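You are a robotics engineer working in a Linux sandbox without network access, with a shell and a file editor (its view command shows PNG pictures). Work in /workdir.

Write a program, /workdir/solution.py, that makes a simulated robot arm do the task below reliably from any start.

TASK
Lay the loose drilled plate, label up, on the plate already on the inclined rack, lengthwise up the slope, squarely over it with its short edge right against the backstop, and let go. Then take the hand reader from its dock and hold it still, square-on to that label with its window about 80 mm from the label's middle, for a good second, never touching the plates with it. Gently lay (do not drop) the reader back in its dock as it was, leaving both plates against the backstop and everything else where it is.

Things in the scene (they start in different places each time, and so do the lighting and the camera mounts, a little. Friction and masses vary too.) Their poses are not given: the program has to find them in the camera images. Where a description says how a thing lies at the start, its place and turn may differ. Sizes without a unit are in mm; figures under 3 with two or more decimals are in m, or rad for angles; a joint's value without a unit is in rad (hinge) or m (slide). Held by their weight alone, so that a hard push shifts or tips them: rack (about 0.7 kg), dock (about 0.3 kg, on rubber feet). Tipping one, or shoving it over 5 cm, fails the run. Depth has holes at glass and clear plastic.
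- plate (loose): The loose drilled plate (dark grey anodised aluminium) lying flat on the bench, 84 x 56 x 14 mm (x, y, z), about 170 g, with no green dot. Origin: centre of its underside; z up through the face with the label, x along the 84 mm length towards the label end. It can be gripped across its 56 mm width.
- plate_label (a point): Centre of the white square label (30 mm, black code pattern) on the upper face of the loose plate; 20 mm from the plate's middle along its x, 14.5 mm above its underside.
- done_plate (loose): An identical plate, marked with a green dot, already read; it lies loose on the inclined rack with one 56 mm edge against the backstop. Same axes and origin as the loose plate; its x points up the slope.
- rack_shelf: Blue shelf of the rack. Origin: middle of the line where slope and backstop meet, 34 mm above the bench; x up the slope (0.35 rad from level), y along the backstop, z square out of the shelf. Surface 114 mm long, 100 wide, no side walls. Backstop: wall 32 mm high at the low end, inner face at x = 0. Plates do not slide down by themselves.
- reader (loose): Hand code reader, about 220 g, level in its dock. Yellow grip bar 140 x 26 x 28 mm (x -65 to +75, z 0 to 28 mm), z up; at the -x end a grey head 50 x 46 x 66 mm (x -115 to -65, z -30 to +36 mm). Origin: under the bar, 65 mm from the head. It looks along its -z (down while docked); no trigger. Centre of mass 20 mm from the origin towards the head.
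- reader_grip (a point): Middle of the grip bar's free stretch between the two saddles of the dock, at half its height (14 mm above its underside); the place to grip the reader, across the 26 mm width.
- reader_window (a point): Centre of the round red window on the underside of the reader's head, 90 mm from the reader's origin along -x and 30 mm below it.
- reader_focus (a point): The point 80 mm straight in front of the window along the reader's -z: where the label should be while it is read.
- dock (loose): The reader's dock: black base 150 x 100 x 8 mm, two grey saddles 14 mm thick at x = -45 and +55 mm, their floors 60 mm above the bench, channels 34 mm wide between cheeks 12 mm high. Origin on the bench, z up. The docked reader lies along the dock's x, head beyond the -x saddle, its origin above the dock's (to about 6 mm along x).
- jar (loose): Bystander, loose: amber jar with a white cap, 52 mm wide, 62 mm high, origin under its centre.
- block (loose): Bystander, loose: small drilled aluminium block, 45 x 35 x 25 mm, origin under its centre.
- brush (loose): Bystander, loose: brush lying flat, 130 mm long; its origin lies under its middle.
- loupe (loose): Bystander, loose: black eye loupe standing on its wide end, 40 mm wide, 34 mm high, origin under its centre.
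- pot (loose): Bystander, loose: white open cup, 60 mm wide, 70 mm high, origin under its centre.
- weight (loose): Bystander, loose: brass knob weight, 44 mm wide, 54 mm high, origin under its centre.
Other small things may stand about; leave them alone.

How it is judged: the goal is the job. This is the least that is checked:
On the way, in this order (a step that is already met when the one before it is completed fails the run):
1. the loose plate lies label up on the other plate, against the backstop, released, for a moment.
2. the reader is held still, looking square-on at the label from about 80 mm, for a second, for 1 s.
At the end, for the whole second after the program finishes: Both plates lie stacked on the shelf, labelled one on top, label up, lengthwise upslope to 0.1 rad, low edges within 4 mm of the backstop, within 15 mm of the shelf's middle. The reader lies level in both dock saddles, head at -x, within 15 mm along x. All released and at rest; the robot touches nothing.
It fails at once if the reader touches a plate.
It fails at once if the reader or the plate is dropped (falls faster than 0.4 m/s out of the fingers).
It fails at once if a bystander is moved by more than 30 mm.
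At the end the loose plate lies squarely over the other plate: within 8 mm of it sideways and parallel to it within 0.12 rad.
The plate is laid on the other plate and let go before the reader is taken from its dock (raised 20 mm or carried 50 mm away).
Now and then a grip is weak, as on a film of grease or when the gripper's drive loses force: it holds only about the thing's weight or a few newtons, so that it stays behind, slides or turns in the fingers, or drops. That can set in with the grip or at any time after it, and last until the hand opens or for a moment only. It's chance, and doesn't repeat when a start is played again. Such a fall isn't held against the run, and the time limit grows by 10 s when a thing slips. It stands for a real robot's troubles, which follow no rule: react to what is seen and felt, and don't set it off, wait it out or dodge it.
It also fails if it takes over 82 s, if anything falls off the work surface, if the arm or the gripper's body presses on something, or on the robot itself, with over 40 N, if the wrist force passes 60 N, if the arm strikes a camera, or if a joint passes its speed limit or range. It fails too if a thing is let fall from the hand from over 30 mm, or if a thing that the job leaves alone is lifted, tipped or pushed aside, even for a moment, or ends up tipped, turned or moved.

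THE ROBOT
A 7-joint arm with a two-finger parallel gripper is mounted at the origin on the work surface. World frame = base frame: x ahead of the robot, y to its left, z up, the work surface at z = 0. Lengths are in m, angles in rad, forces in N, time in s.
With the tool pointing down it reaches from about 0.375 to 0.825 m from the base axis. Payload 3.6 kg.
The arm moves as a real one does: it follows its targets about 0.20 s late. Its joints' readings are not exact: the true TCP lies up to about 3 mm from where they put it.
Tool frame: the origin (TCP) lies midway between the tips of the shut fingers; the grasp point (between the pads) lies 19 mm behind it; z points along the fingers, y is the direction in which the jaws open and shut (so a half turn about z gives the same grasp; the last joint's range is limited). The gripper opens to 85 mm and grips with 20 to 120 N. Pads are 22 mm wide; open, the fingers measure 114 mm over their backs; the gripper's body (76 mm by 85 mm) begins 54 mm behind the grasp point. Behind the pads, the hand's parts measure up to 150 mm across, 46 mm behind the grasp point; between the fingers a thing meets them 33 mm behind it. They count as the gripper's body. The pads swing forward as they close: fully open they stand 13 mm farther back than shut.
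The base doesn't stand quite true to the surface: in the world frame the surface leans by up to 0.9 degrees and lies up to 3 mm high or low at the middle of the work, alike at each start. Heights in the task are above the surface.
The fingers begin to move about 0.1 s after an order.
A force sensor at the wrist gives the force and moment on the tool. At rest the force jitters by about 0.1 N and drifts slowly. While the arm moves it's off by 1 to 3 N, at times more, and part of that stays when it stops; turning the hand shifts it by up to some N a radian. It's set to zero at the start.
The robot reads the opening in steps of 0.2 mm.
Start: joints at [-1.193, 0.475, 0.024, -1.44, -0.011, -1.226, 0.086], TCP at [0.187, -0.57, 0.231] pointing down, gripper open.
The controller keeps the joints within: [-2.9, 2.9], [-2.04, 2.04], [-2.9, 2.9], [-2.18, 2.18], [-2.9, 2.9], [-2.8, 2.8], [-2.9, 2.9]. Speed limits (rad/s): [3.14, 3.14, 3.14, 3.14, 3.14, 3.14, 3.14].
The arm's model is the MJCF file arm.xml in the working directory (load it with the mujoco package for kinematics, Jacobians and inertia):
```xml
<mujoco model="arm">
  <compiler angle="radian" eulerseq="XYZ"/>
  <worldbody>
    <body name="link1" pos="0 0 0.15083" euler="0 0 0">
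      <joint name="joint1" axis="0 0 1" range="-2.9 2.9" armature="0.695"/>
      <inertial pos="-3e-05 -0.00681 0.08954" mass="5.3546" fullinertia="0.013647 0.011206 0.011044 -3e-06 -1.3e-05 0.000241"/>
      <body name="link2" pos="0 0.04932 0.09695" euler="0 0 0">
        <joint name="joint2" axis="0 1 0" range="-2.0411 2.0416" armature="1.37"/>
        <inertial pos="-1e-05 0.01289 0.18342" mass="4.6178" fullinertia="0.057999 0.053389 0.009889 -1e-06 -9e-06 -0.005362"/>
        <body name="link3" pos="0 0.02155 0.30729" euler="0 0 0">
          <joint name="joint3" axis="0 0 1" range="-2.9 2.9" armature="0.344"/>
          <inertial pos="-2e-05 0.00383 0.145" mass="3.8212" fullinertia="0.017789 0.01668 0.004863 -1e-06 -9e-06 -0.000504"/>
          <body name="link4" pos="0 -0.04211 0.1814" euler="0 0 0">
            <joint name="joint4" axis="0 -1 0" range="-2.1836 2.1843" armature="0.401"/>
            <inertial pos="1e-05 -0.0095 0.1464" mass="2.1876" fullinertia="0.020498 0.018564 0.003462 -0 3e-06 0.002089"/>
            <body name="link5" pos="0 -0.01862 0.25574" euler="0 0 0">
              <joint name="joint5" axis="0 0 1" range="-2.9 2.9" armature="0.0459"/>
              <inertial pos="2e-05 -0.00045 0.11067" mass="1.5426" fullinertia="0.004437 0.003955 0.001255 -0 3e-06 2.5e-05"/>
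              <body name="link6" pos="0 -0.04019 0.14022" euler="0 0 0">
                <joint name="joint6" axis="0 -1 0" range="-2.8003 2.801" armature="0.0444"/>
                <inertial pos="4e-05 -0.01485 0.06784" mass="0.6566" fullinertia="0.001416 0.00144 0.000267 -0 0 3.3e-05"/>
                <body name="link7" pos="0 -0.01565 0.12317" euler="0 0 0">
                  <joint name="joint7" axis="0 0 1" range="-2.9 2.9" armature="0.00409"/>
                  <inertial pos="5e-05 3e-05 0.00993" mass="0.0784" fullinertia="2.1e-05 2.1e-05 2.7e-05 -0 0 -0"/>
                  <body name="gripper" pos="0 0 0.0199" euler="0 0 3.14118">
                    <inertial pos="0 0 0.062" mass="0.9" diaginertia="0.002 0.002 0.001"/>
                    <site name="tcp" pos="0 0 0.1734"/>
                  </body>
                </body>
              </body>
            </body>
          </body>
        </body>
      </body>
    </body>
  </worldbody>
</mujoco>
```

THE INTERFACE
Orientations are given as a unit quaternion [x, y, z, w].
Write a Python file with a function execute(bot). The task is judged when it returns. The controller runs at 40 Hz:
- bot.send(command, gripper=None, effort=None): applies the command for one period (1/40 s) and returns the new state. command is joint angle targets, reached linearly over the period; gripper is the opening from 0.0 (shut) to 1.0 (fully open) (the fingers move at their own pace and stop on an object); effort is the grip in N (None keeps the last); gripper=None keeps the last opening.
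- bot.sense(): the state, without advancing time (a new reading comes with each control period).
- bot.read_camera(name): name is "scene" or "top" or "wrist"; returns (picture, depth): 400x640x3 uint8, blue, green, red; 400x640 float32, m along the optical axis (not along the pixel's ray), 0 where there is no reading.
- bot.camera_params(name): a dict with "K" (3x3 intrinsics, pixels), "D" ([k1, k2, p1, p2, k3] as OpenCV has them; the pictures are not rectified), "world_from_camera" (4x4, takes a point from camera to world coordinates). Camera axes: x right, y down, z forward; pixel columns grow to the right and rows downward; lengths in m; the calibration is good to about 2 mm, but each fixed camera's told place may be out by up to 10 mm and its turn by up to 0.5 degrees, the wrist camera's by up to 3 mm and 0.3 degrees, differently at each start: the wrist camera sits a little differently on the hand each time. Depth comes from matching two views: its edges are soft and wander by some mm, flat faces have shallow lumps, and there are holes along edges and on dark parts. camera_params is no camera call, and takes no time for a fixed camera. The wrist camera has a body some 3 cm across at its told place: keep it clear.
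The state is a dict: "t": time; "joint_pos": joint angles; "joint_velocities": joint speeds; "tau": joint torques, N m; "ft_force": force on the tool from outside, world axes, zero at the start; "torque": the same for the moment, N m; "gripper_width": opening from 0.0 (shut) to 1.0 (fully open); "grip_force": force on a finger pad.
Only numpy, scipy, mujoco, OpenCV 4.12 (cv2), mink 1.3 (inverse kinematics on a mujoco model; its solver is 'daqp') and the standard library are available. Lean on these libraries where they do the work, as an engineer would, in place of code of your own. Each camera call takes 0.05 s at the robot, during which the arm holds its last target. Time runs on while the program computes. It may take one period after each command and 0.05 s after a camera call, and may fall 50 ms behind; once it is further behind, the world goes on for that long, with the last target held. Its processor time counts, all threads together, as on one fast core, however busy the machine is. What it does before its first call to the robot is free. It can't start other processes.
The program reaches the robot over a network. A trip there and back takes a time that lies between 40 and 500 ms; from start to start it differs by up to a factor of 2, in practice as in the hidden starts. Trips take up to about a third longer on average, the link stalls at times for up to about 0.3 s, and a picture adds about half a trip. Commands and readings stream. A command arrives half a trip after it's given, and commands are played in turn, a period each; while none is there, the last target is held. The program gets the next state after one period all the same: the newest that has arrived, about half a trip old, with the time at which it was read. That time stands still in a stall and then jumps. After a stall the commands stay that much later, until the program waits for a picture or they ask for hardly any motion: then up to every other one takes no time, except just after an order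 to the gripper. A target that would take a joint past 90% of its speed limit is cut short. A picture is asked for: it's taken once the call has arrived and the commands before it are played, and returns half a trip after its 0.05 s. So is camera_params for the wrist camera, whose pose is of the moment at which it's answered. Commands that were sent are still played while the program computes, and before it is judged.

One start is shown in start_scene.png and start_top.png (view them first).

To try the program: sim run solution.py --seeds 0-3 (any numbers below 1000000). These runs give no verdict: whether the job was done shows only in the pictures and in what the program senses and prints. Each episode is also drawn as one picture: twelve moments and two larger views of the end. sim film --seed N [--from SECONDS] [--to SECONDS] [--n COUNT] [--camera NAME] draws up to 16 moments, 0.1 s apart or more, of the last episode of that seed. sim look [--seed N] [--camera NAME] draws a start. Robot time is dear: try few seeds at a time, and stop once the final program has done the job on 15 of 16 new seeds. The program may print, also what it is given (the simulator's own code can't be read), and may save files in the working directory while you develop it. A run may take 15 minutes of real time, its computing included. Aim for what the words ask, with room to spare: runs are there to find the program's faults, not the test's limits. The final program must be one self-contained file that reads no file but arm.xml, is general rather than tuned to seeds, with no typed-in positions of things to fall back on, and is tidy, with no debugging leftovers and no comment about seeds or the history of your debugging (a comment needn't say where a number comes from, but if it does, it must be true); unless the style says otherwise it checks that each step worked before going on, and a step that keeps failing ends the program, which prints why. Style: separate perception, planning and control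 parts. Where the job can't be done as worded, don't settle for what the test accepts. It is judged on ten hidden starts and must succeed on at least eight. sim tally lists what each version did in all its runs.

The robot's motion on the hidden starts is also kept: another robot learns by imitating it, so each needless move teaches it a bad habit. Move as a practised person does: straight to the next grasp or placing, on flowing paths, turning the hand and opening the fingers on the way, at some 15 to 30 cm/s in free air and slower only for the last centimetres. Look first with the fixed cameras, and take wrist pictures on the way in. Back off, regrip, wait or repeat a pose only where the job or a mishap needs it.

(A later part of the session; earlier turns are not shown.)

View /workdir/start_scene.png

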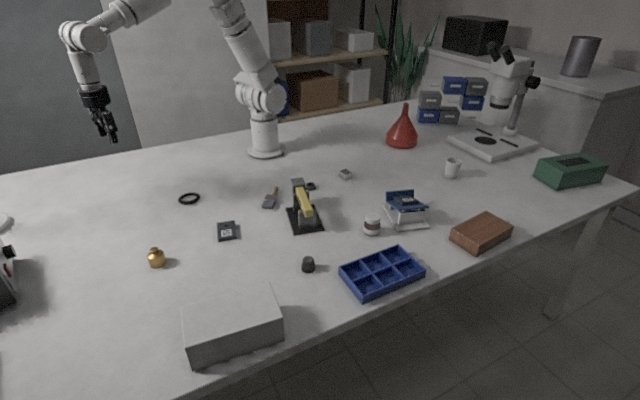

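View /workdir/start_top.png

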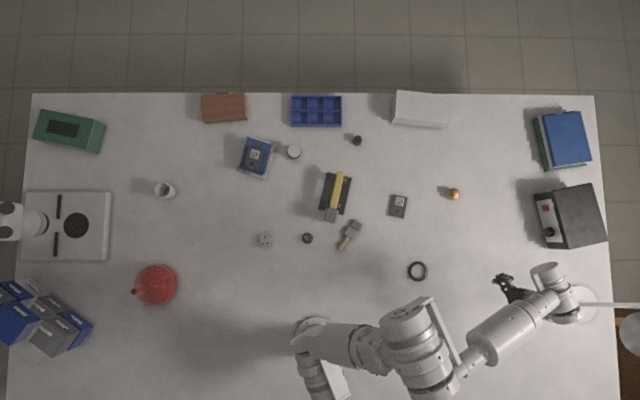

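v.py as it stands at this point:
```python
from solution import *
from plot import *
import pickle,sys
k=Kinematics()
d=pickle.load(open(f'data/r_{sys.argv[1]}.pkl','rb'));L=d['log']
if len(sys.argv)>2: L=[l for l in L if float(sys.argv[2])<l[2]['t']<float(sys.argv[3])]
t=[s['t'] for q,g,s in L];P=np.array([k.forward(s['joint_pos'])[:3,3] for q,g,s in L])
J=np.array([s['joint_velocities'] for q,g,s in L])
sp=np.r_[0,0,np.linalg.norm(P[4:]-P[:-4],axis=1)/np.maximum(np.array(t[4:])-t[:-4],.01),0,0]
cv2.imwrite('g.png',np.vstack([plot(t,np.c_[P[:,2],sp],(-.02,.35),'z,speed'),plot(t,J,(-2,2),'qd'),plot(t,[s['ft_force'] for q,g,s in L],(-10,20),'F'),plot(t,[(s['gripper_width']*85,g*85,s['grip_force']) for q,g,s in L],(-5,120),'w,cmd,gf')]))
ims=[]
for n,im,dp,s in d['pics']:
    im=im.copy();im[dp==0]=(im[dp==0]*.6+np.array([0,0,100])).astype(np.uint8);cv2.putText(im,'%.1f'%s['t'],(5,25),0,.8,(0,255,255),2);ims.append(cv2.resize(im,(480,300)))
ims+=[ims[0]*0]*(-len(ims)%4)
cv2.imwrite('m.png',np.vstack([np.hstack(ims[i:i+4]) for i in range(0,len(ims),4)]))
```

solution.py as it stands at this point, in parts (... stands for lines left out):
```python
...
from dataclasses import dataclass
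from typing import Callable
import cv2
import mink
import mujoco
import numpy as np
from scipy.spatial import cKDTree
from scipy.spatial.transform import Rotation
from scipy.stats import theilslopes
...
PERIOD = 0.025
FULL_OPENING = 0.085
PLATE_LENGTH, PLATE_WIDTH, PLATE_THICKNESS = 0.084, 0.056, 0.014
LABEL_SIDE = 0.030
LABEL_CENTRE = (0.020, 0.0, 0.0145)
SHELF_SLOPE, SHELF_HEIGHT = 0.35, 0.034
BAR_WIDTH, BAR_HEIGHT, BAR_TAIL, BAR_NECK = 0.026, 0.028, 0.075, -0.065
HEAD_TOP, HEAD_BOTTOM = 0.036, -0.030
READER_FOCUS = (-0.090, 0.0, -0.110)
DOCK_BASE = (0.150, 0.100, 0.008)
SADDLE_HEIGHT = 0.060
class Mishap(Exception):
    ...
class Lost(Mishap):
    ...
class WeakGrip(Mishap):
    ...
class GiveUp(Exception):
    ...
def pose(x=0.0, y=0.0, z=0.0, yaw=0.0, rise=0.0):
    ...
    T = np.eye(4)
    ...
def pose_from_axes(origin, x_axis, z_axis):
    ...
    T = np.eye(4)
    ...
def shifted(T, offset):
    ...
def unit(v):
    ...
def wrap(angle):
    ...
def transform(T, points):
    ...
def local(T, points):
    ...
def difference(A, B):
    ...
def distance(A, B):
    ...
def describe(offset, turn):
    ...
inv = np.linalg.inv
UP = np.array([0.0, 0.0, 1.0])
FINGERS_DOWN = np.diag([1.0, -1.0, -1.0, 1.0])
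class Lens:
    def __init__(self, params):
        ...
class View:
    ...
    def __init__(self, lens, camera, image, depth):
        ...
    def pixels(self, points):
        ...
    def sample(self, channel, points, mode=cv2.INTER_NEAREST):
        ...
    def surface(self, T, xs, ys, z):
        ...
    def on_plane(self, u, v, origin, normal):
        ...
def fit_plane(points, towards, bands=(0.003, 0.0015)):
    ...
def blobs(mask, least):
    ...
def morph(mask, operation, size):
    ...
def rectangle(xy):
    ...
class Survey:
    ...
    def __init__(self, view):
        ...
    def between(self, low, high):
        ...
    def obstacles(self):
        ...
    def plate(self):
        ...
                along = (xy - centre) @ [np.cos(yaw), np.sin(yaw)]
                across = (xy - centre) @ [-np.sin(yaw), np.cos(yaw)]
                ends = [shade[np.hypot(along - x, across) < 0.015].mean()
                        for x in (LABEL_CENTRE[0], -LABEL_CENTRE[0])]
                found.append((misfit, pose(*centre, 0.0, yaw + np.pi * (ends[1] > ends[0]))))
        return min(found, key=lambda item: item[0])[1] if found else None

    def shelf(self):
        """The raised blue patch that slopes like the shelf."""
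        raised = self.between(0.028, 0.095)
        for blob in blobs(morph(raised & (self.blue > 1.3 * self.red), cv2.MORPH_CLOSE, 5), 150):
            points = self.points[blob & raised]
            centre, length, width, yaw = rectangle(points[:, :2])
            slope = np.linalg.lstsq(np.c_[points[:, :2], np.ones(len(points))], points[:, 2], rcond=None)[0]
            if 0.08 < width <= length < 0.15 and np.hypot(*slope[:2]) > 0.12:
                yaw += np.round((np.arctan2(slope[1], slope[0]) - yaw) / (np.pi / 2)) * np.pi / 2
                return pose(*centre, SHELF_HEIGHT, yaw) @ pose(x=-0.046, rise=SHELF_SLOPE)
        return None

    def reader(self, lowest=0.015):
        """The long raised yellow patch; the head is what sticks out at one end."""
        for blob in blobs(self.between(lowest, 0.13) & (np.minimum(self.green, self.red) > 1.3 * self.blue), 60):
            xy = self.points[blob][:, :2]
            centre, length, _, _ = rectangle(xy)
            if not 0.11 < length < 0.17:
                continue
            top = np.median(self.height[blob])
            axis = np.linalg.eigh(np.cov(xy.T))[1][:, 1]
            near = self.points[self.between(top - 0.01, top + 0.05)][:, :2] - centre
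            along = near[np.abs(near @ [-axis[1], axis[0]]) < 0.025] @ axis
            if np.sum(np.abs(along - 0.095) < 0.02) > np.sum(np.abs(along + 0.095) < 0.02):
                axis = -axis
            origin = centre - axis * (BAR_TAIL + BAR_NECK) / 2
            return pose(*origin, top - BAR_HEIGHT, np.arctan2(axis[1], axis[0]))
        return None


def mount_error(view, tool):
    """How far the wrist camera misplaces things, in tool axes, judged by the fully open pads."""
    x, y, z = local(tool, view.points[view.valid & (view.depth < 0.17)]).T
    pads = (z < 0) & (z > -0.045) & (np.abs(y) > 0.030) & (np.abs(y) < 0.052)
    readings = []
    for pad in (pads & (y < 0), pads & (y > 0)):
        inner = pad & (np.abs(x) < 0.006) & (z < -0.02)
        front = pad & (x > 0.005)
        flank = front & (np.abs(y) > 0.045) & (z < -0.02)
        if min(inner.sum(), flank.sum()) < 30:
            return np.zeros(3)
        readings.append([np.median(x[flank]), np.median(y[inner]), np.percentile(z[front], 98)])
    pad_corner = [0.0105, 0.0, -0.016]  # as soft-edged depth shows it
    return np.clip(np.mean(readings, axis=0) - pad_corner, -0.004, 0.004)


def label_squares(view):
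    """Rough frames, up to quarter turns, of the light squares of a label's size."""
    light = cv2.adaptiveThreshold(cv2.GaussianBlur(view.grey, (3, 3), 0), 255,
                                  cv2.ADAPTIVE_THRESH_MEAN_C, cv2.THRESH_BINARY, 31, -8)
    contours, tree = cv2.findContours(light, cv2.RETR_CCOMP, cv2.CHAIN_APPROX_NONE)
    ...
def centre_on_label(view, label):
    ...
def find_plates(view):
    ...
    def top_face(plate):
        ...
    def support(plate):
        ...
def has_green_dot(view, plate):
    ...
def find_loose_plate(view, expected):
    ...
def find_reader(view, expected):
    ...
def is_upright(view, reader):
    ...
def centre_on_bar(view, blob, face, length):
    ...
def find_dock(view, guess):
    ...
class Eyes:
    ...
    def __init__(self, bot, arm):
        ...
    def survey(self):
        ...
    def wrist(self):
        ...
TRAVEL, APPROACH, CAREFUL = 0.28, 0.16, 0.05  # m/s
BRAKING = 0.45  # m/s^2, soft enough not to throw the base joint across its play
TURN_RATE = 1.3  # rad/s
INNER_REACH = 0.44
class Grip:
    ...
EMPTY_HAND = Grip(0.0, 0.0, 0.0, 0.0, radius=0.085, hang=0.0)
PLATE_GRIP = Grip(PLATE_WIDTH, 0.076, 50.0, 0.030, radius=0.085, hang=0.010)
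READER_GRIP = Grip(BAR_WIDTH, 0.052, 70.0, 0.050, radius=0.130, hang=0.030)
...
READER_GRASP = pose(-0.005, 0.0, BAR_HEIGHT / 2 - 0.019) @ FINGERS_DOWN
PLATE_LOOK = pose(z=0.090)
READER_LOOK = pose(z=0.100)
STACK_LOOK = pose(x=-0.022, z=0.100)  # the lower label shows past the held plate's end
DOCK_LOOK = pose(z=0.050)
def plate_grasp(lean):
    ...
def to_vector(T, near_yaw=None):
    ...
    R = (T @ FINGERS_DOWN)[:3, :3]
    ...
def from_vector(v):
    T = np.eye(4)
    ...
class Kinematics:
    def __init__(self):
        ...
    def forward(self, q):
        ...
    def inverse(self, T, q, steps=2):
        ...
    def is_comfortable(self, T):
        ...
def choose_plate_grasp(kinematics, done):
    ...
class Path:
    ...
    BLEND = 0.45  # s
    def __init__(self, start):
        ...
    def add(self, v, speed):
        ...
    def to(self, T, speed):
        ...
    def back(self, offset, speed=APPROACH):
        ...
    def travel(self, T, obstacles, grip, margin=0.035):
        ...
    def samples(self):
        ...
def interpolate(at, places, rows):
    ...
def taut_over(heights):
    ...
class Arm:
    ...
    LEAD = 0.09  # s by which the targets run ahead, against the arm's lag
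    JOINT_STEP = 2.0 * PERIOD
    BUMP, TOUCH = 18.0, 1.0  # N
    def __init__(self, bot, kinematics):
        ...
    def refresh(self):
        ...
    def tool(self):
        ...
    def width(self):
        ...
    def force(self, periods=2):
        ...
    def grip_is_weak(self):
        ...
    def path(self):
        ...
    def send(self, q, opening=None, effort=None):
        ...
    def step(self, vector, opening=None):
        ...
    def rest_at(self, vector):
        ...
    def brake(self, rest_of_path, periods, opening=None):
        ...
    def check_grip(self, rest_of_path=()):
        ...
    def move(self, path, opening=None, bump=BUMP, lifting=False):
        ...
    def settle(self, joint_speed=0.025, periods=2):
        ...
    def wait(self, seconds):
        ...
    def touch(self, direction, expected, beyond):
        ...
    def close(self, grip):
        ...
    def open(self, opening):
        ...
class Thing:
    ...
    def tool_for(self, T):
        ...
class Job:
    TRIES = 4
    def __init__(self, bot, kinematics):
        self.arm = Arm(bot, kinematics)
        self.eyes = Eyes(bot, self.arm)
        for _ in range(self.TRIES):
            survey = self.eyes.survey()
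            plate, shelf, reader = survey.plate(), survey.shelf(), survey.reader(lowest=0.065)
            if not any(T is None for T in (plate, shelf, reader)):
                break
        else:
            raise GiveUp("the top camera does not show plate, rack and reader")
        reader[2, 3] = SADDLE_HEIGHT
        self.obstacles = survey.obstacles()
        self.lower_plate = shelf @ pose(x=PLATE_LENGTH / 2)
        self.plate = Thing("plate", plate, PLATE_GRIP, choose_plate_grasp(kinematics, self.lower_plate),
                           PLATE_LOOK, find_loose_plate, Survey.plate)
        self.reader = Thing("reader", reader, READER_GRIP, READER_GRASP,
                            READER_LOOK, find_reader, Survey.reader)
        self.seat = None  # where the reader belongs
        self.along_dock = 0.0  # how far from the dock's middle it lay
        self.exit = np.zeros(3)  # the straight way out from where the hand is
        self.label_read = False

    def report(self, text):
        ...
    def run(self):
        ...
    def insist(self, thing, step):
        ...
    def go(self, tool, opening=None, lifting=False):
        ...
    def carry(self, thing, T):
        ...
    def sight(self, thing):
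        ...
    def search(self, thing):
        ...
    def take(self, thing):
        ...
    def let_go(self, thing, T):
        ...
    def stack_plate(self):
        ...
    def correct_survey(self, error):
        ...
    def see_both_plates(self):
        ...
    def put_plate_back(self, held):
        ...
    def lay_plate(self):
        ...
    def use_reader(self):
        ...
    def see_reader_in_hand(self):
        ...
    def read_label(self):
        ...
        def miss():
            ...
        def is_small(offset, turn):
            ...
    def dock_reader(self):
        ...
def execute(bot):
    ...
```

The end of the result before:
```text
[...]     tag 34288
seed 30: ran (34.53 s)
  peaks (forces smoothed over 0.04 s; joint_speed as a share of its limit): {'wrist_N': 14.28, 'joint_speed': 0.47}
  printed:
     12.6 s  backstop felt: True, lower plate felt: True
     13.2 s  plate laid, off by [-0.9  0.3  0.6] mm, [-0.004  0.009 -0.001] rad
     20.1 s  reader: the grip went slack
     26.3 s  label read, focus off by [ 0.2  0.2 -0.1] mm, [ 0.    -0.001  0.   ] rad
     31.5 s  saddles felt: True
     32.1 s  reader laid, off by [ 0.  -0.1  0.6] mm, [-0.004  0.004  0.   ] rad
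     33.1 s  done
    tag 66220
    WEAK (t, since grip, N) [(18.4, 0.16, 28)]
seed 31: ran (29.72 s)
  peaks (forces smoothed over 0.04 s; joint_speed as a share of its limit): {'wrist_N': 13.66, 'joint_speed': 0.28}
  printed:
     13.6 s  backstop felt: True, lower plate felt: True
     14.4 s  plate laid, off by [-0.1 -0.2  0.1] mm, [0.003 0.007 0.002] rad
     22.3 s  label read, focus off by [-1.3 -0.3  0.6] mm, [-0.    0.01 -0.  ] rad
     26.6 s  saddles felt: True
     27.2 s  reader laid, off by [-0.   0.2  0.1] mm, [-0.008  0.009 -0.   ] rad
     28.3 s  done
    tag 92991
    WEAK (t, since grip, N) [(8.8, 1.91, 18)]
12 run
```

```bash
cd /workdir; cat > t6.py <<'E'
from solution import *
import pickle,glob,sys
d=pickle.load(open('data/r_21177.pkl','rb'));p=d['params']['top'];L=Lens(p)
for n,im,dp,s in d['pics'][1:]:
    S=Survey(View(L,p['world_from_camera'],im,dp));print([x is not None for x in (S.plate(),S.shelf(),S.reader(.065))])
c=cv2.applyColorMap(np.clip((S.height+.02)/.12*255,0,255).astype(np.uint8),cv2.COLORMAP_JET);c[dp==0]=0
cv2.imwrite('f.png',np.hstack([cv2.resize(a[115:265,170:470],None,fx=3,fy=3,interpolation=cv2.INTER_NEAREST) for a in (im,c)]))
E
python t6.py; python v.py 92991 6 15
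```

View /workdir/f.png

View /workdir/g.png

```text
[True, False, True]
[True, False, True]
[True, False, True]
[True, False, True]
```

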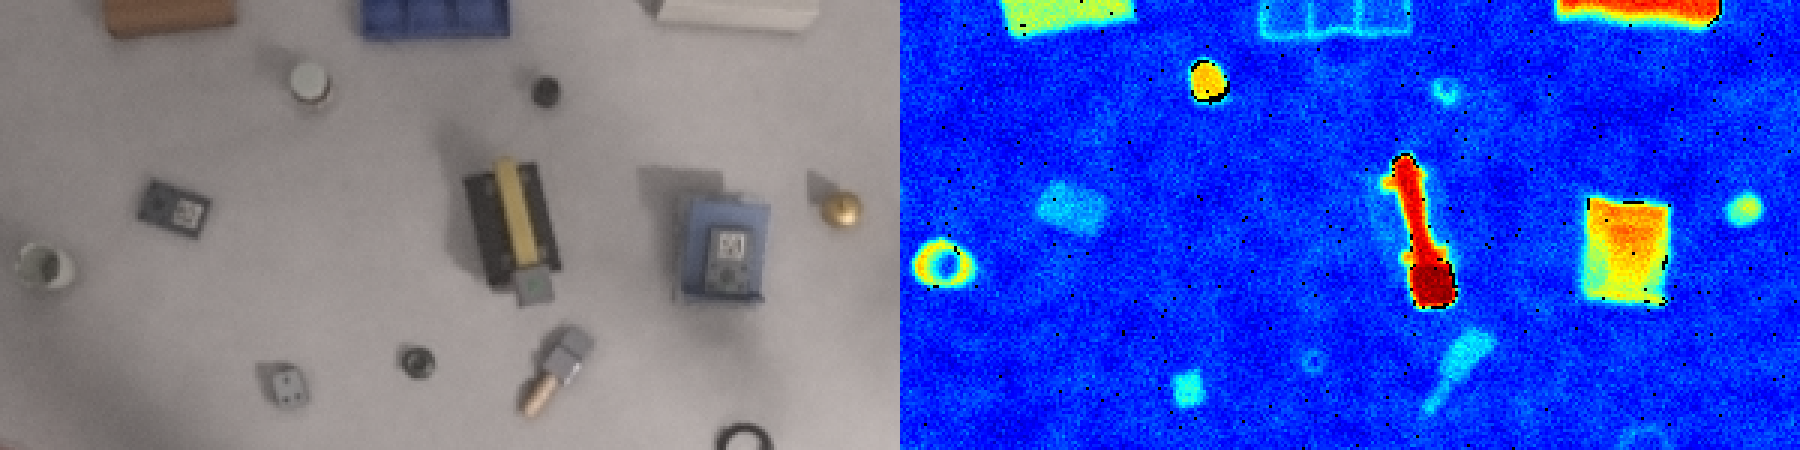

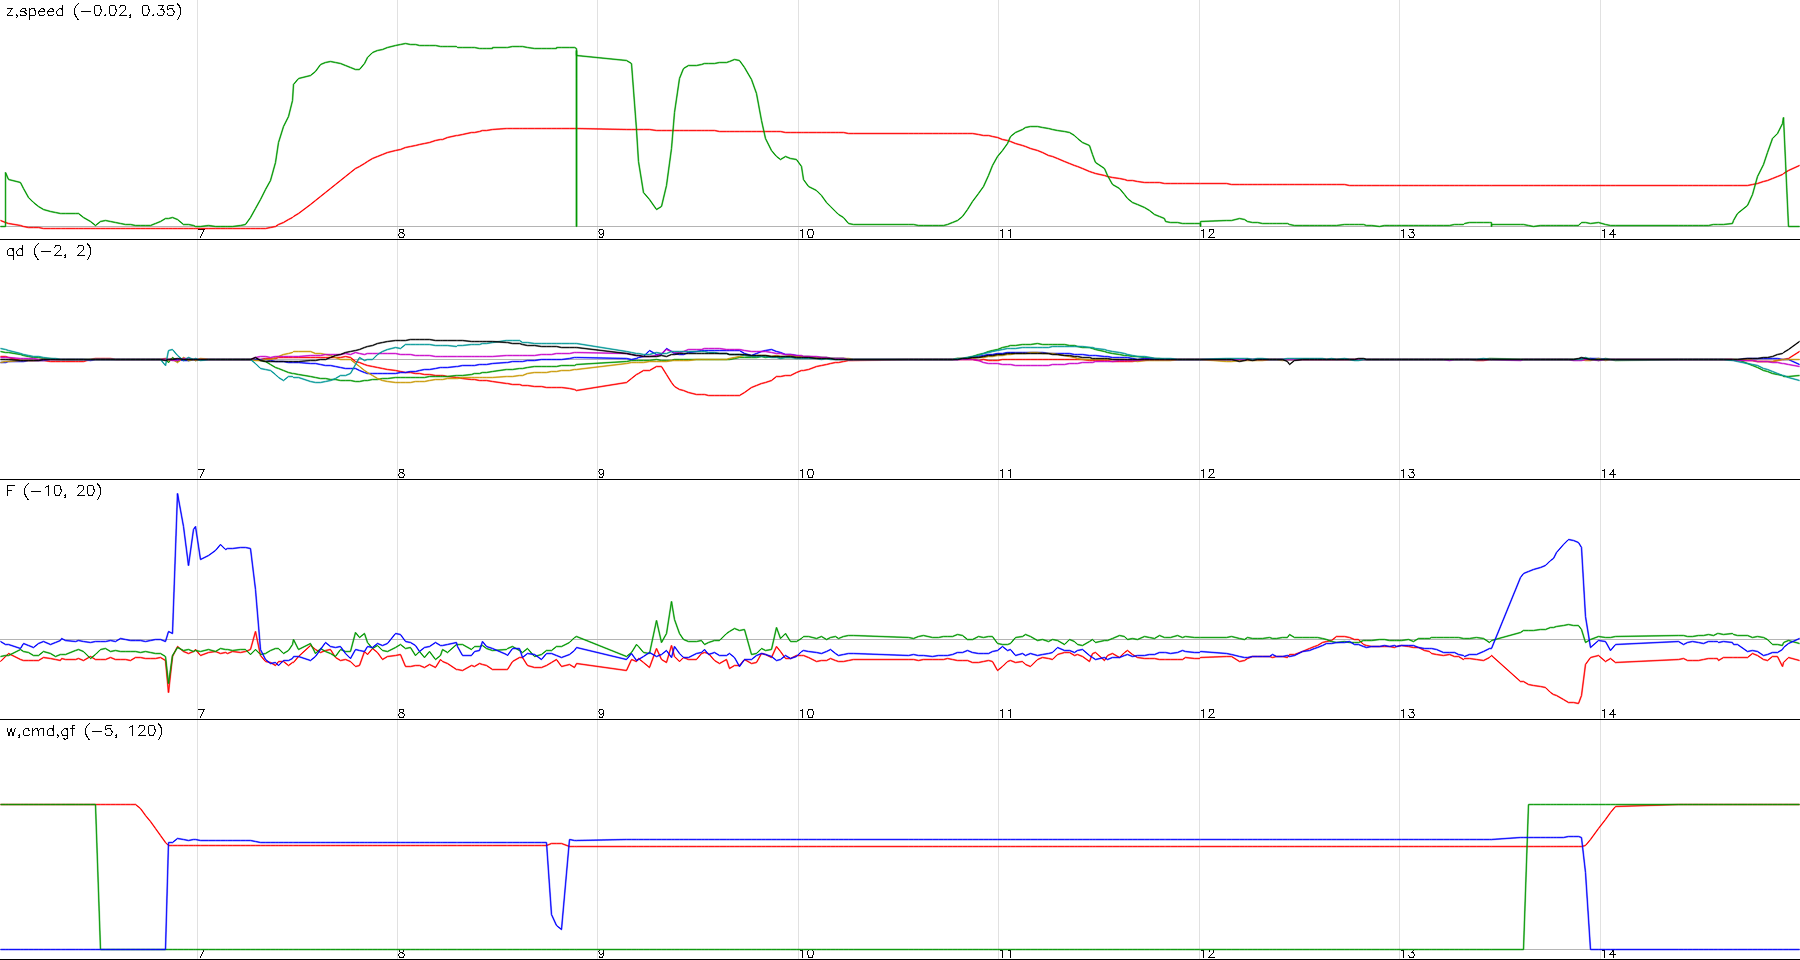

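```bash
cd /workdir; cat > probe3.py <<'E'
import pickle
def execute(bot):
    im,dp=bot.read_camera('top');p=bot.camera_params('top')
    pickle.dump((im,dp,p),open('/workdir/data/t_%05d.pkl'%int(abs(p['world_from_camera'][0,3])*1e7%1e5),'wb'))
E
sim run probe3.py --seeds 100-139 | tail -2
python - <<'E'
s=open('solution.py').read()
i=s.index("    def shelf(self):");j=s.index("def mount_error")
s=s[:i]+'''    def shelf(self):
        """The raised patch that is sized and sloped like the shelf; its blue parts it from close neighbours."""
        raised = self.between(0.028, 0.095)
        for blueness in (0.0, 1.1, 1.3):
            mask = morph(raised & (self.blue >= blueness * self.red), cv2.MORPH_CLOSE, 3)
            for blob in blobs(mask, 150):
                points = self.points[blob & raised]
                centre, length, width, yaw = rectangle(points[:, :2])
                normal = fit_plane(points, points[0] + UP, (0.01,))[1]
                sloped = abs(np.arccos(normal[2]) - SHELF_SLOPE) < 0.15
                if sloped and abs(width - 0.102) < 0.018 and abs(length - 0.124) < 0.018:
                    yaw += np.pi * (normal[:2] @ [np.cos(yaw), np.sin(yaw)] > 0)
                    return pose(*centre, SHELF_HEIGHT, yaw) @ pose(x=-0.046, rise=SHELF_SLOPE)
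        return None

    def docked_reader(self):
        """The patch at the height of the reader's back that is sized like it; the wide end is the head."""
        for blob in blobs(self.between(0.078, 0.115), 100):
            xy = self.points[blob][:, :2]
            centre, length, width, _ = rectangle(xy)
            if abs(length - 0.188) < 0.02 and 0.03 < width < 0.065:
                axis = np.linalg.eigh(np.cov(xy.T))[1][:, 1]
                axis *= np.sign(axis @ (centre - xy.mean(0)))
                return pose(*(centre + 0.020 * axis), SADDLE_HEIGHT, np.arctan2(axis[1], axis[0]))
        return self.reader()

    def reader(self):
        """The long raised yellow patch, wherever it lies; the head is what sticks out at one end."""
        yellow = np.minimum(self.green, self.red) > 1.25 * self.blue
        for blob in blobs(self.between(0.015, 0.13) & yellow, 60):
            xy = self.points[blob][:, :2]
            centre, length, width, _ = rectangle(xy)
            if not 0.11 < length < 0.17 or width > 0.05:
                continue
            top = np.median(self.height[blob])
            axis = np.linalg.eigh(np.cov(xy.T))[1][:, 1]
            near = self.points[self.between(top - 0.01, top + 0.05)][:, :2] - centre
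            along = near[np.abs(near @ [-axis[1], axis[0]]) < 0.025] @ axis
            if np.sum(np.abs(along - 0.095) < 0.02) > np.sum(np.abs(along + 0.095) < 0.02):
                axis = -axis
            origin = centre - axis * (BAR_TAIL + BAR_NECK) / 2
            return pose(*origin, top - BAR_HEIGHT, np.arctan2(axis[1], axis[0]))
        return None


'''+s[j:]
s=s.replace("survey.reader(lowest=0.065)","survey.docked_reader()").replace("        reader[2, 3] = SADDLE_HEIGHT\n","")
open('solution.py','w').write(s)
E
cat > t7.py <<'E'
from solution import *
import pickle,glob,sys
k=Kinematics();tops=[pickle.load(open(f,'rb')) for f in sorted(glob.glob('data/t_*'))]
for f in sorted(glob.glob('data/r_*')):
    d=pickle.load(open(f,'rb'));tops.append((*d['pics'][1][1:3],d['params']['top']))
tiles=[]
def yaw(T): return np.arctan2(T[1,0],T[0,0])
def sh(T): return 'None' if T is None else '%.2f %5.2f %5.2f'%(T[0,3],T[1,3],yaw(T))
for i,(im,dp,p) in enumerate(tops):
    v=View(Lens(p),p['world_from_camera'],im,dp);S=Survey(v);R=(S.plate(),S.shelf(),S.docked_reader());r2=S.reader()
    print(i,*map(sh,R),'|',None if r2 is None else '%.0f %.2f'%(distance(r2,R[2])*1e3,yaw(r2)-yaw(R[2])),R[1] is not None and round(choose_plate_grasp(k,R[1]@pose(.042))[0,2],1),sep='   ')
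    t=[]
    for T,c,L in zip(R,((0,0,.014),(.05,0,0),(-.02,0,.028)),((.042,.028),(.057,.05),(.095,.013))):
        if T is None: t.append(np.zeros((100,100,3),np.uint8));continue
        h=L[0]*1.5;g=np.linspace(h,-h,100);X,Y=np.meshgrid(g,g,indexing='ij')
        t.append(v.sample(im,transform(T,np.dstack([X,Y,0*X])+c),cv2.INTER_LINEAR))
    t=np.hstack(t);cv2.putText(t,str(i),(0,12),0,.45,(0,0,255));tiles.append(t)
tiles+=[tiles[0]*0]*(-len(tiles)%6)
cv2.imwrite('m.png',np.vstack([np.hstack(tiles[i:i+6]) for i in range(0,len(tiles),6)]))
E
python t7.py
```

View /workdir/m.png

```text
  peaks (forces smoothed over 0.04 s; joint_speed as a share of its limit): {'wrist_N': 0.07, 'joint_speed': 0.0}
40 run
0   0.64 -0.29  0.14   0.65  0.12  0.24   0.51  0.43  0.05   |   None   0.0
1   0.63  0.27 -0.95   0.52 -0.40  0.26   0.59 -0.11 -0.22   |   13 -0.03   0.0
2   0.53 -0.16 -2.25   0.56  0.33 -0.17   0.54 -0.03  0.31   |   9 0.01   0.0
3   0.46  0.00  1.82   0.43 -0.22 -0.12   0.46  0.37  0.01   |   None   0.0
4   0.53 -0.25  1.28   0.64 -0.07  0.29   0.48  0.24 -0.06   |   None   0.0
5   0.45 -0.18 -2.49   0.53  0.20 -0.06   0.60 -0.04 -0.07   |   8 -0.02   0.0
6   0.56  0.06  2.63   0.52 -0.37 -0.03   0.53  0.37 -0.22   |   None   0.0
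7   0.58 -0.24 -0.70   0.62  0.29 -0.19   0.62  0.07 -0.15   |   7 -0.01   0.0
8   0.48 -0.35  1.93   0.56  0.10 -0.26   0.60  0.35 -0.37   |   None   0.0
9   0.63  0.01  0.16   0.50 -0.42 -0.32   0.52  0.35  0.30   |   None   0.0
10   0.53  0.04 -1.19   0.43 -0.29  0.22   0.51  0.38  0.20   |   None   0.0
11   0.62 -0.22 -2.09   0.43  0.09  0.01   0.65  0.24  0.05   |   None   -0.2
12   0.48 -0.28 -2.28   0.44  0.23  0.07   0.64 -0.10 -0.09   |   12 -0.00   0.0
13   0.49  0.22 -0.95   0.58  0.07  0.23   0.59 -0.24 -0.09   |   None   0.0
14   0.59 -0.06 -1.03   0.52  0.24  0.34   0.52 -0.24  0.31   |   None   0.0
15   0.47  0.23 -0.90   0.52 -0.38  0.29   0.60 -0.05  0.03   |   8 -0.00   0.0
16   0.53  0.10 -1.58   0.48 -0.31  0.18   0.47  0.36  0.10   |   None   0.0
17   0.59 -0.15 -1.37   0.42 -0.33  0.08   0.50  0.15  0.33   |   6 -0.01   0.0
18   0.48  0.06  0.79   0.57 -0.23 -0.12   0.53  0.22  0.26   |   None   0.0
19   0.51  0.28 -2.32   0.47 -0.34 -0.15   0.59 -0.01  0.28   |   10 -0.04   0.0
20   0.57  0.09  3.13   0.50 -0.31  0.23   0.57  0.25  0.32   |   None   0.0
21   0.53 -0.31  0.54   None   0.61 -0.08 -0.22   |   8 0.01   False
22   0.62 -0.31  1.54   0.57 -0.05 -0.22   0.53  0.32  0.26   |   None   0.0
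23   0.63  0.07  2.75   0.43 -0.25 -0.00   0.59  0.31  0.20   |   None   0.0
24   0.66 -0.20 -0.89   0.62  0.07  0.08   0.58  0.34  0.29   |   None   0.0
25   0.46 -0.01 -1.82   0.53  0.37  0.07   0.44 -0.40 -0.13   |   None   0.0
26   0.63  0.21  1.10   0.48 -0.05  0.33   0.64 -0.22  0.02   |   None   0.0
27   0.47 -0.29  2.55   0.46  0.31  0.21   0.61 -0.10  0.07   |   7 0.01   0.0
28   0.50  0.38 -0.71   0.62 -0.09 -0.14   0.54 -0.34  0.03   |   None   0.0
29   0.49  0.01  0.39   0.55  0.36 -0.25   0.48 -0.21 -0.18   |   None   0.0
30   0.59 -0.40  2.18   0.48  0.27  0.13   0.62  0.04 -0.11   |   8 0.02   0.0
31   0.47 -0.35  2.63   0.57  0.00 -0.10   0.64  0.30 -0.15   |   None   0.0
32   0.68  0.21  1.65   0.58 -0.26  0.12   0.56 -0.03  0.35   |   11 -0.04   0.0
33   0.53  0.11  1.08   0.44  0.38 -0.23   0.53 -0.30 -0.06   |   None   0.0
34   0.68  0.17  0.99   0.49 -0.29  0.07   0.66 -0.08 -0.09   |   10 0.01   0.0
35   0.51  0.06  2.98   0.45  0.32 -0.05   0.57 -0.31 -0.03   |   None   0.0
36   0.54  0.05  0.01   0.48 -0.23 -0.28   0.59  0.24  0.05   |   None   0.0
37   0.51  0.35 -0.17   0.55  0.06  0.03   0.58 -0.27 -0.22   |   14 -0.02   0.0
38   0.50 -0.35  2.01   0.59 -0.09  0.13   0.67  0.15  0.04   |   13 0.00   0.0
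39   0.65 -0.02 -2.54   0.49 -0.17 -0.23   0.52  0.18 -0.29   |   16 0.02   0.0
40   0.41  0.12  0.79   None   0.53 -0.40 -0.21   |   None   False
41   0.48  0.36 -1.30   0.49 -0.04  0.03   0.52 -0.42 -0.27   |   None   0.0
42   0.61 -0.04  0.47   0.55  0.17 -0.08   0.48 -0.40  0.06   |   None   0.0
43   0.57  0.35 -1.99   0.45 -0.36 -0.12   0.55 -0.10  0.20   |   6 -0.02   0.0
44   0.61  0.34  0.40   0.52 -0.24 -0.30   0.56 -0.09  0.20   |   9 0.02   0.0
45   0.54  0.42  1.59   0.56 -0.27 -0.25   0.67 -0.12 -0.26   |   9 -0.03   0.0
46   0.62 -0.21 -2.88   0.56  0.30 -0.13   0.53  0.00 -0.07   |   9 -0.01   0.0
47   0.49  0.42 -1.68   0.59 -0.01  0.28   0.45 -0.29 -0.05   |   None   0.0
48   0.53  0.33 -1.85   0.50 -0.28 -0.16   0.51 -0.12  0.25   |   8 -0.01   0.0
49   0.54  0.06  0.02   0.53  0.27 -0.29   0.53 -0.36 -0.13   |   None   0.0
50   0.58  0.30 -1.55   0.55  0.06 -0.30   0.58 -0.15  0.31   |   11 -0.02   0.0
51   0.61 -0.22 -1.27   0.54  0.32 -0.28   0.55 -0.04 -0.23   |   9 0.01   0.0
52   0.63 -0.03  2.48   0.51 -0.21 -0.18   0.61  0.26 -0.29   |   None   0.0
53   0.64 -0.18  1.35   0.43  0.34  0.04   0.51  0.10 -0.28   |   8 0.02   0.0
54   0.55  0.20 -1.14   0.51 -0.32 -0.35   0.68 -0.03  0.12   |   8 0.01   0.0
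55   0.51  0.40 -2.32   0.42  0.10  0.27   0.65 -0.25  0.15   |   None   -0.2
56   0.51  0.01 -2.38   None   0.57  0.23 -0.26   |   None   False
57   0.65 -0.05  0.59   0.53 -0.16 -0.30   0.49  0.22 -0.27   |   10 0.03   0.0
58   0.56  0.12  2.23   0.46 -0.32  0.12   0.53  0.30  0.26   |   None   0.0
59   0.55 -0.37 -0.98   None   0.69  0.05 -0.21   |   None   False
60   0.50 -0.08  0.11   None   0.59 -0.34  0.33   |   None   False
61   0.66 -0.20 -2.79   0.55  0.41 -0.08   0.66 -0.03 -0.18   |   9 -0.02   0.0
62   0.59  0.29 -1.65   0.47  0.11  0.15   0.57 -0.24 -0.22   |   None   -0.1
63   0.63 -0.31  2.87   0.50  0.33 -0.27   0.61  0.08 -0.32   |   None   0.0
64   0.66  0.25  1.51   0.63 -0.27 -0.03   0.69  0.01 -0.20   |   7 -0.04   0.0
65   0.62  0.38 -1.70   0.59 -0.26 -0.22   0.52  0.02 -0.35   |   7 -0.01   0.0
```

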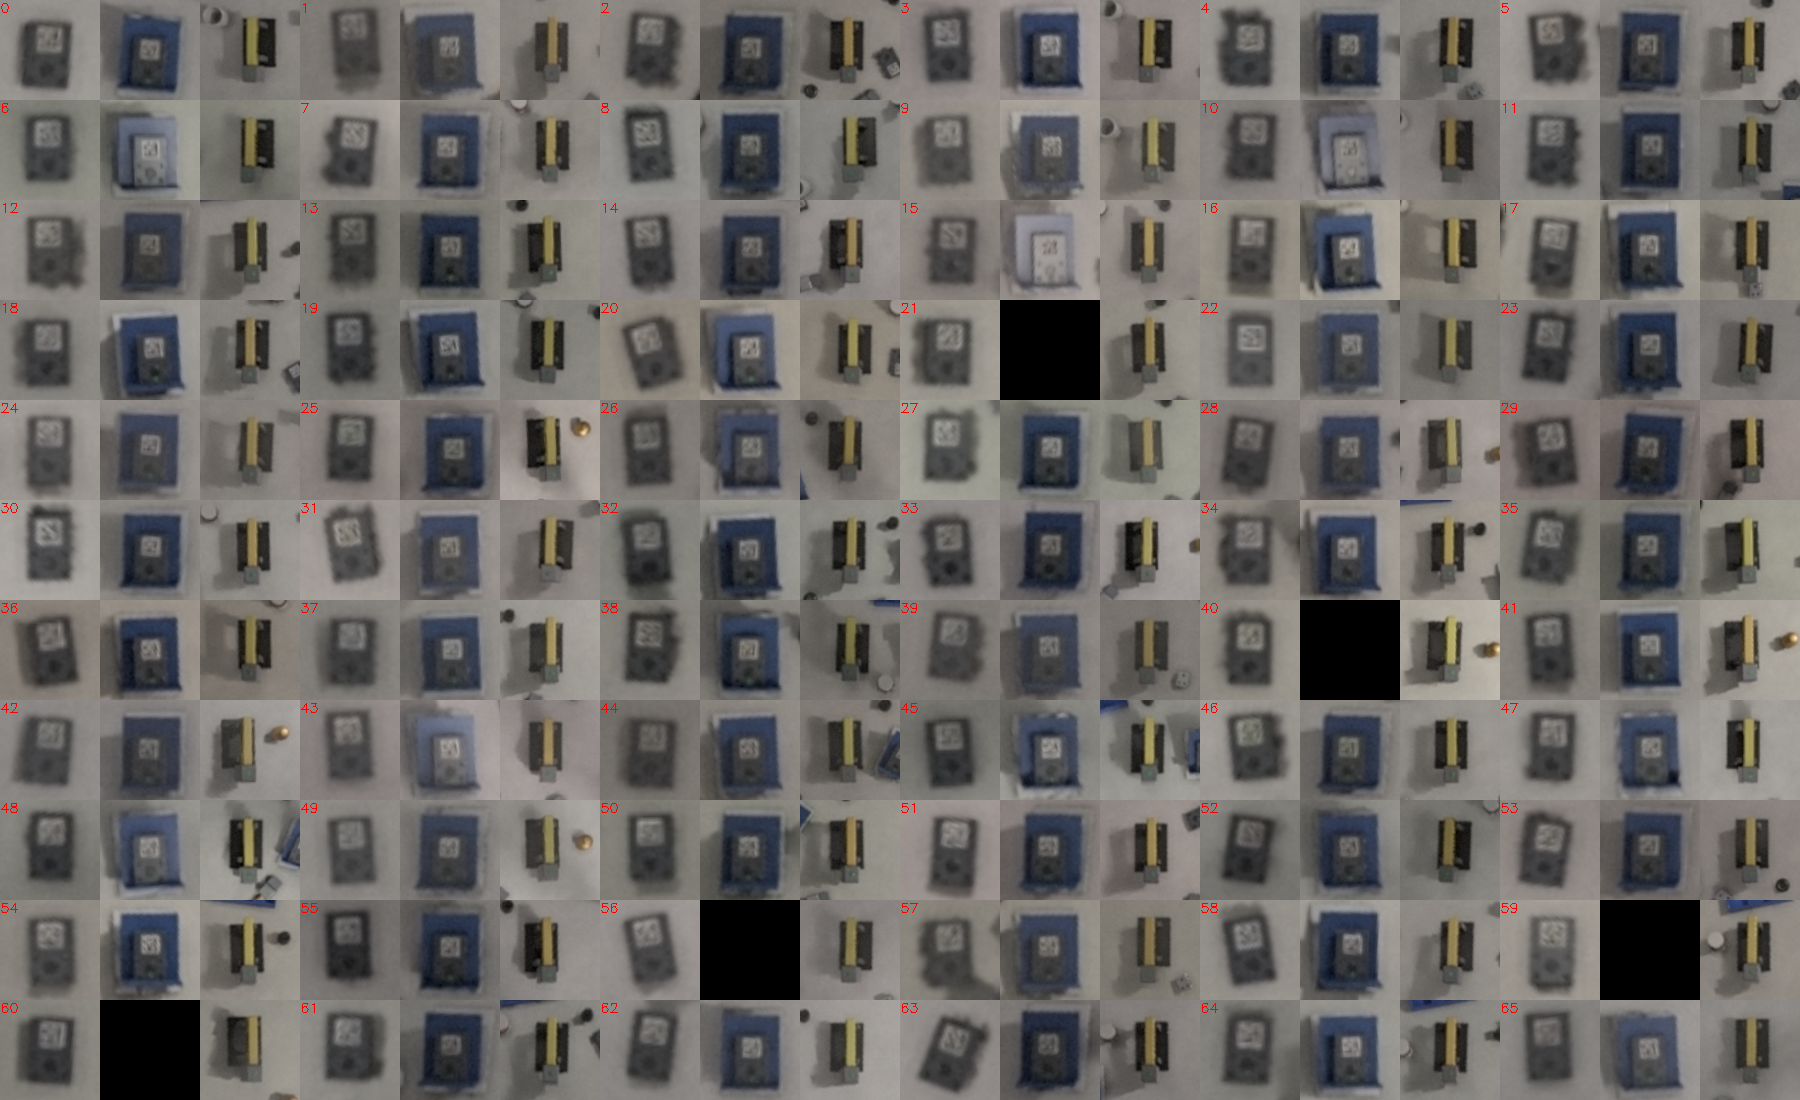

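```bash
cd /workdir; cat > t8.py <<'E'
from solution import *
import pickle,glob,sys
np.set_printoptions(precision=2,suppress=True,linewidth=170)
k=Kinematics();tops=[pickle.load(open(f,'rb')) for f in sorted(glob.glob('data/t_*'))]
for f in sorted(glob.glob('data/r_*')):
    d=pickle.load(open(f,'rb'));tops.append((*d['pics'][1][1:3],d['params']['top']))
A=[];C=[]
for i,(im,dp,p) in enumerate(tops):
    v=View(Lens(p),p['world_from_camera'],im,dp);S=Survey(v);raised=S.between(.028,.095);o=[]
    for b in blobs(morph(raised,cv2.MORPH_CLOSE,3),150):
        P=S.points[b&raised];c,l,w,y=rectangle(P[:,:2]);n=fit_plane(P,P[0]+UP,(.01,))[1]
        if .07<w<.14 and l<.2: o.append((l*1e3,w*1e3,np.arccos(n[2]),wrap(2*(np.arctan2(n[1],n[0])-y))/2,np.median(S.blue[b]/S.red[b])))
    if S.shelf() is None: print(i,np.array(o))
    A+=o
    T=S.plate();e=[v.sample(v.grey,transform(T,np.dstack([*np.meshgrid(x+np.linspace(-.01,.01,5),np.linspace(-.01,.01,5)),np.full((5,5),.014)]))).mean() for x in(.02,-.02)];C.append(e[0]/e[1])
A=np.array(A);print(len(A),np.percentile(A,[0,5,50,95,100],axis=0));print(np.sort(C)[:8])
R=[]
for f in sorted(glob.glob('data/r_*')):
    d=pickle.load(open(f,'rb'))
    for n,im,dp,s in d['pics']:
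        if n=='wrist' and abs(s['gripper_width']*85-25)<2: R.append(np.median(cv2.cvtColor(im,cv2.COLOR_BGR2HSV)[110:200,300:330].reshape(-1,3),0))
print(np.percentile(R,[0,5,50,95,100],axis=0))
E
python t8.py 2>/dev/null
```

```text
21 [[130.27 107.12   0.15  -0.21   1.29]]
40 [[133.3  104.3    0.16  -0.3    1.51]]
56 [[135.43 107.43   0.14   0.04   1.21]]
59 [[132.16 107.33   0.17  -0.12   1.58]]
60 [[136.85 105.47   0.17  -0.26   1.57]
 [194.73  71.88   1.52   1.46   0.75]]
73 [[128.21  71.88   0.14  -1.46   0.42]
 [131.08 101.04   0.15  -0.3    0.57]
 [136.18 108.     0.18   0.04   1.4 ]
 [152.77 122.94   0.26   1.41   1.56]
 [198.49 138.78   1.57   1.54   1.59]]
[1.41 1.6  1.61 1.62 1.63 1.64 1.65 1.65]
[[ 21.  113.   98. ]
 [ 22.  118.  108. ]
 [ 24.  127.  135. ]
 [ 28.  132.4 163.4]
 [ 29.  137.  190. ]]
```

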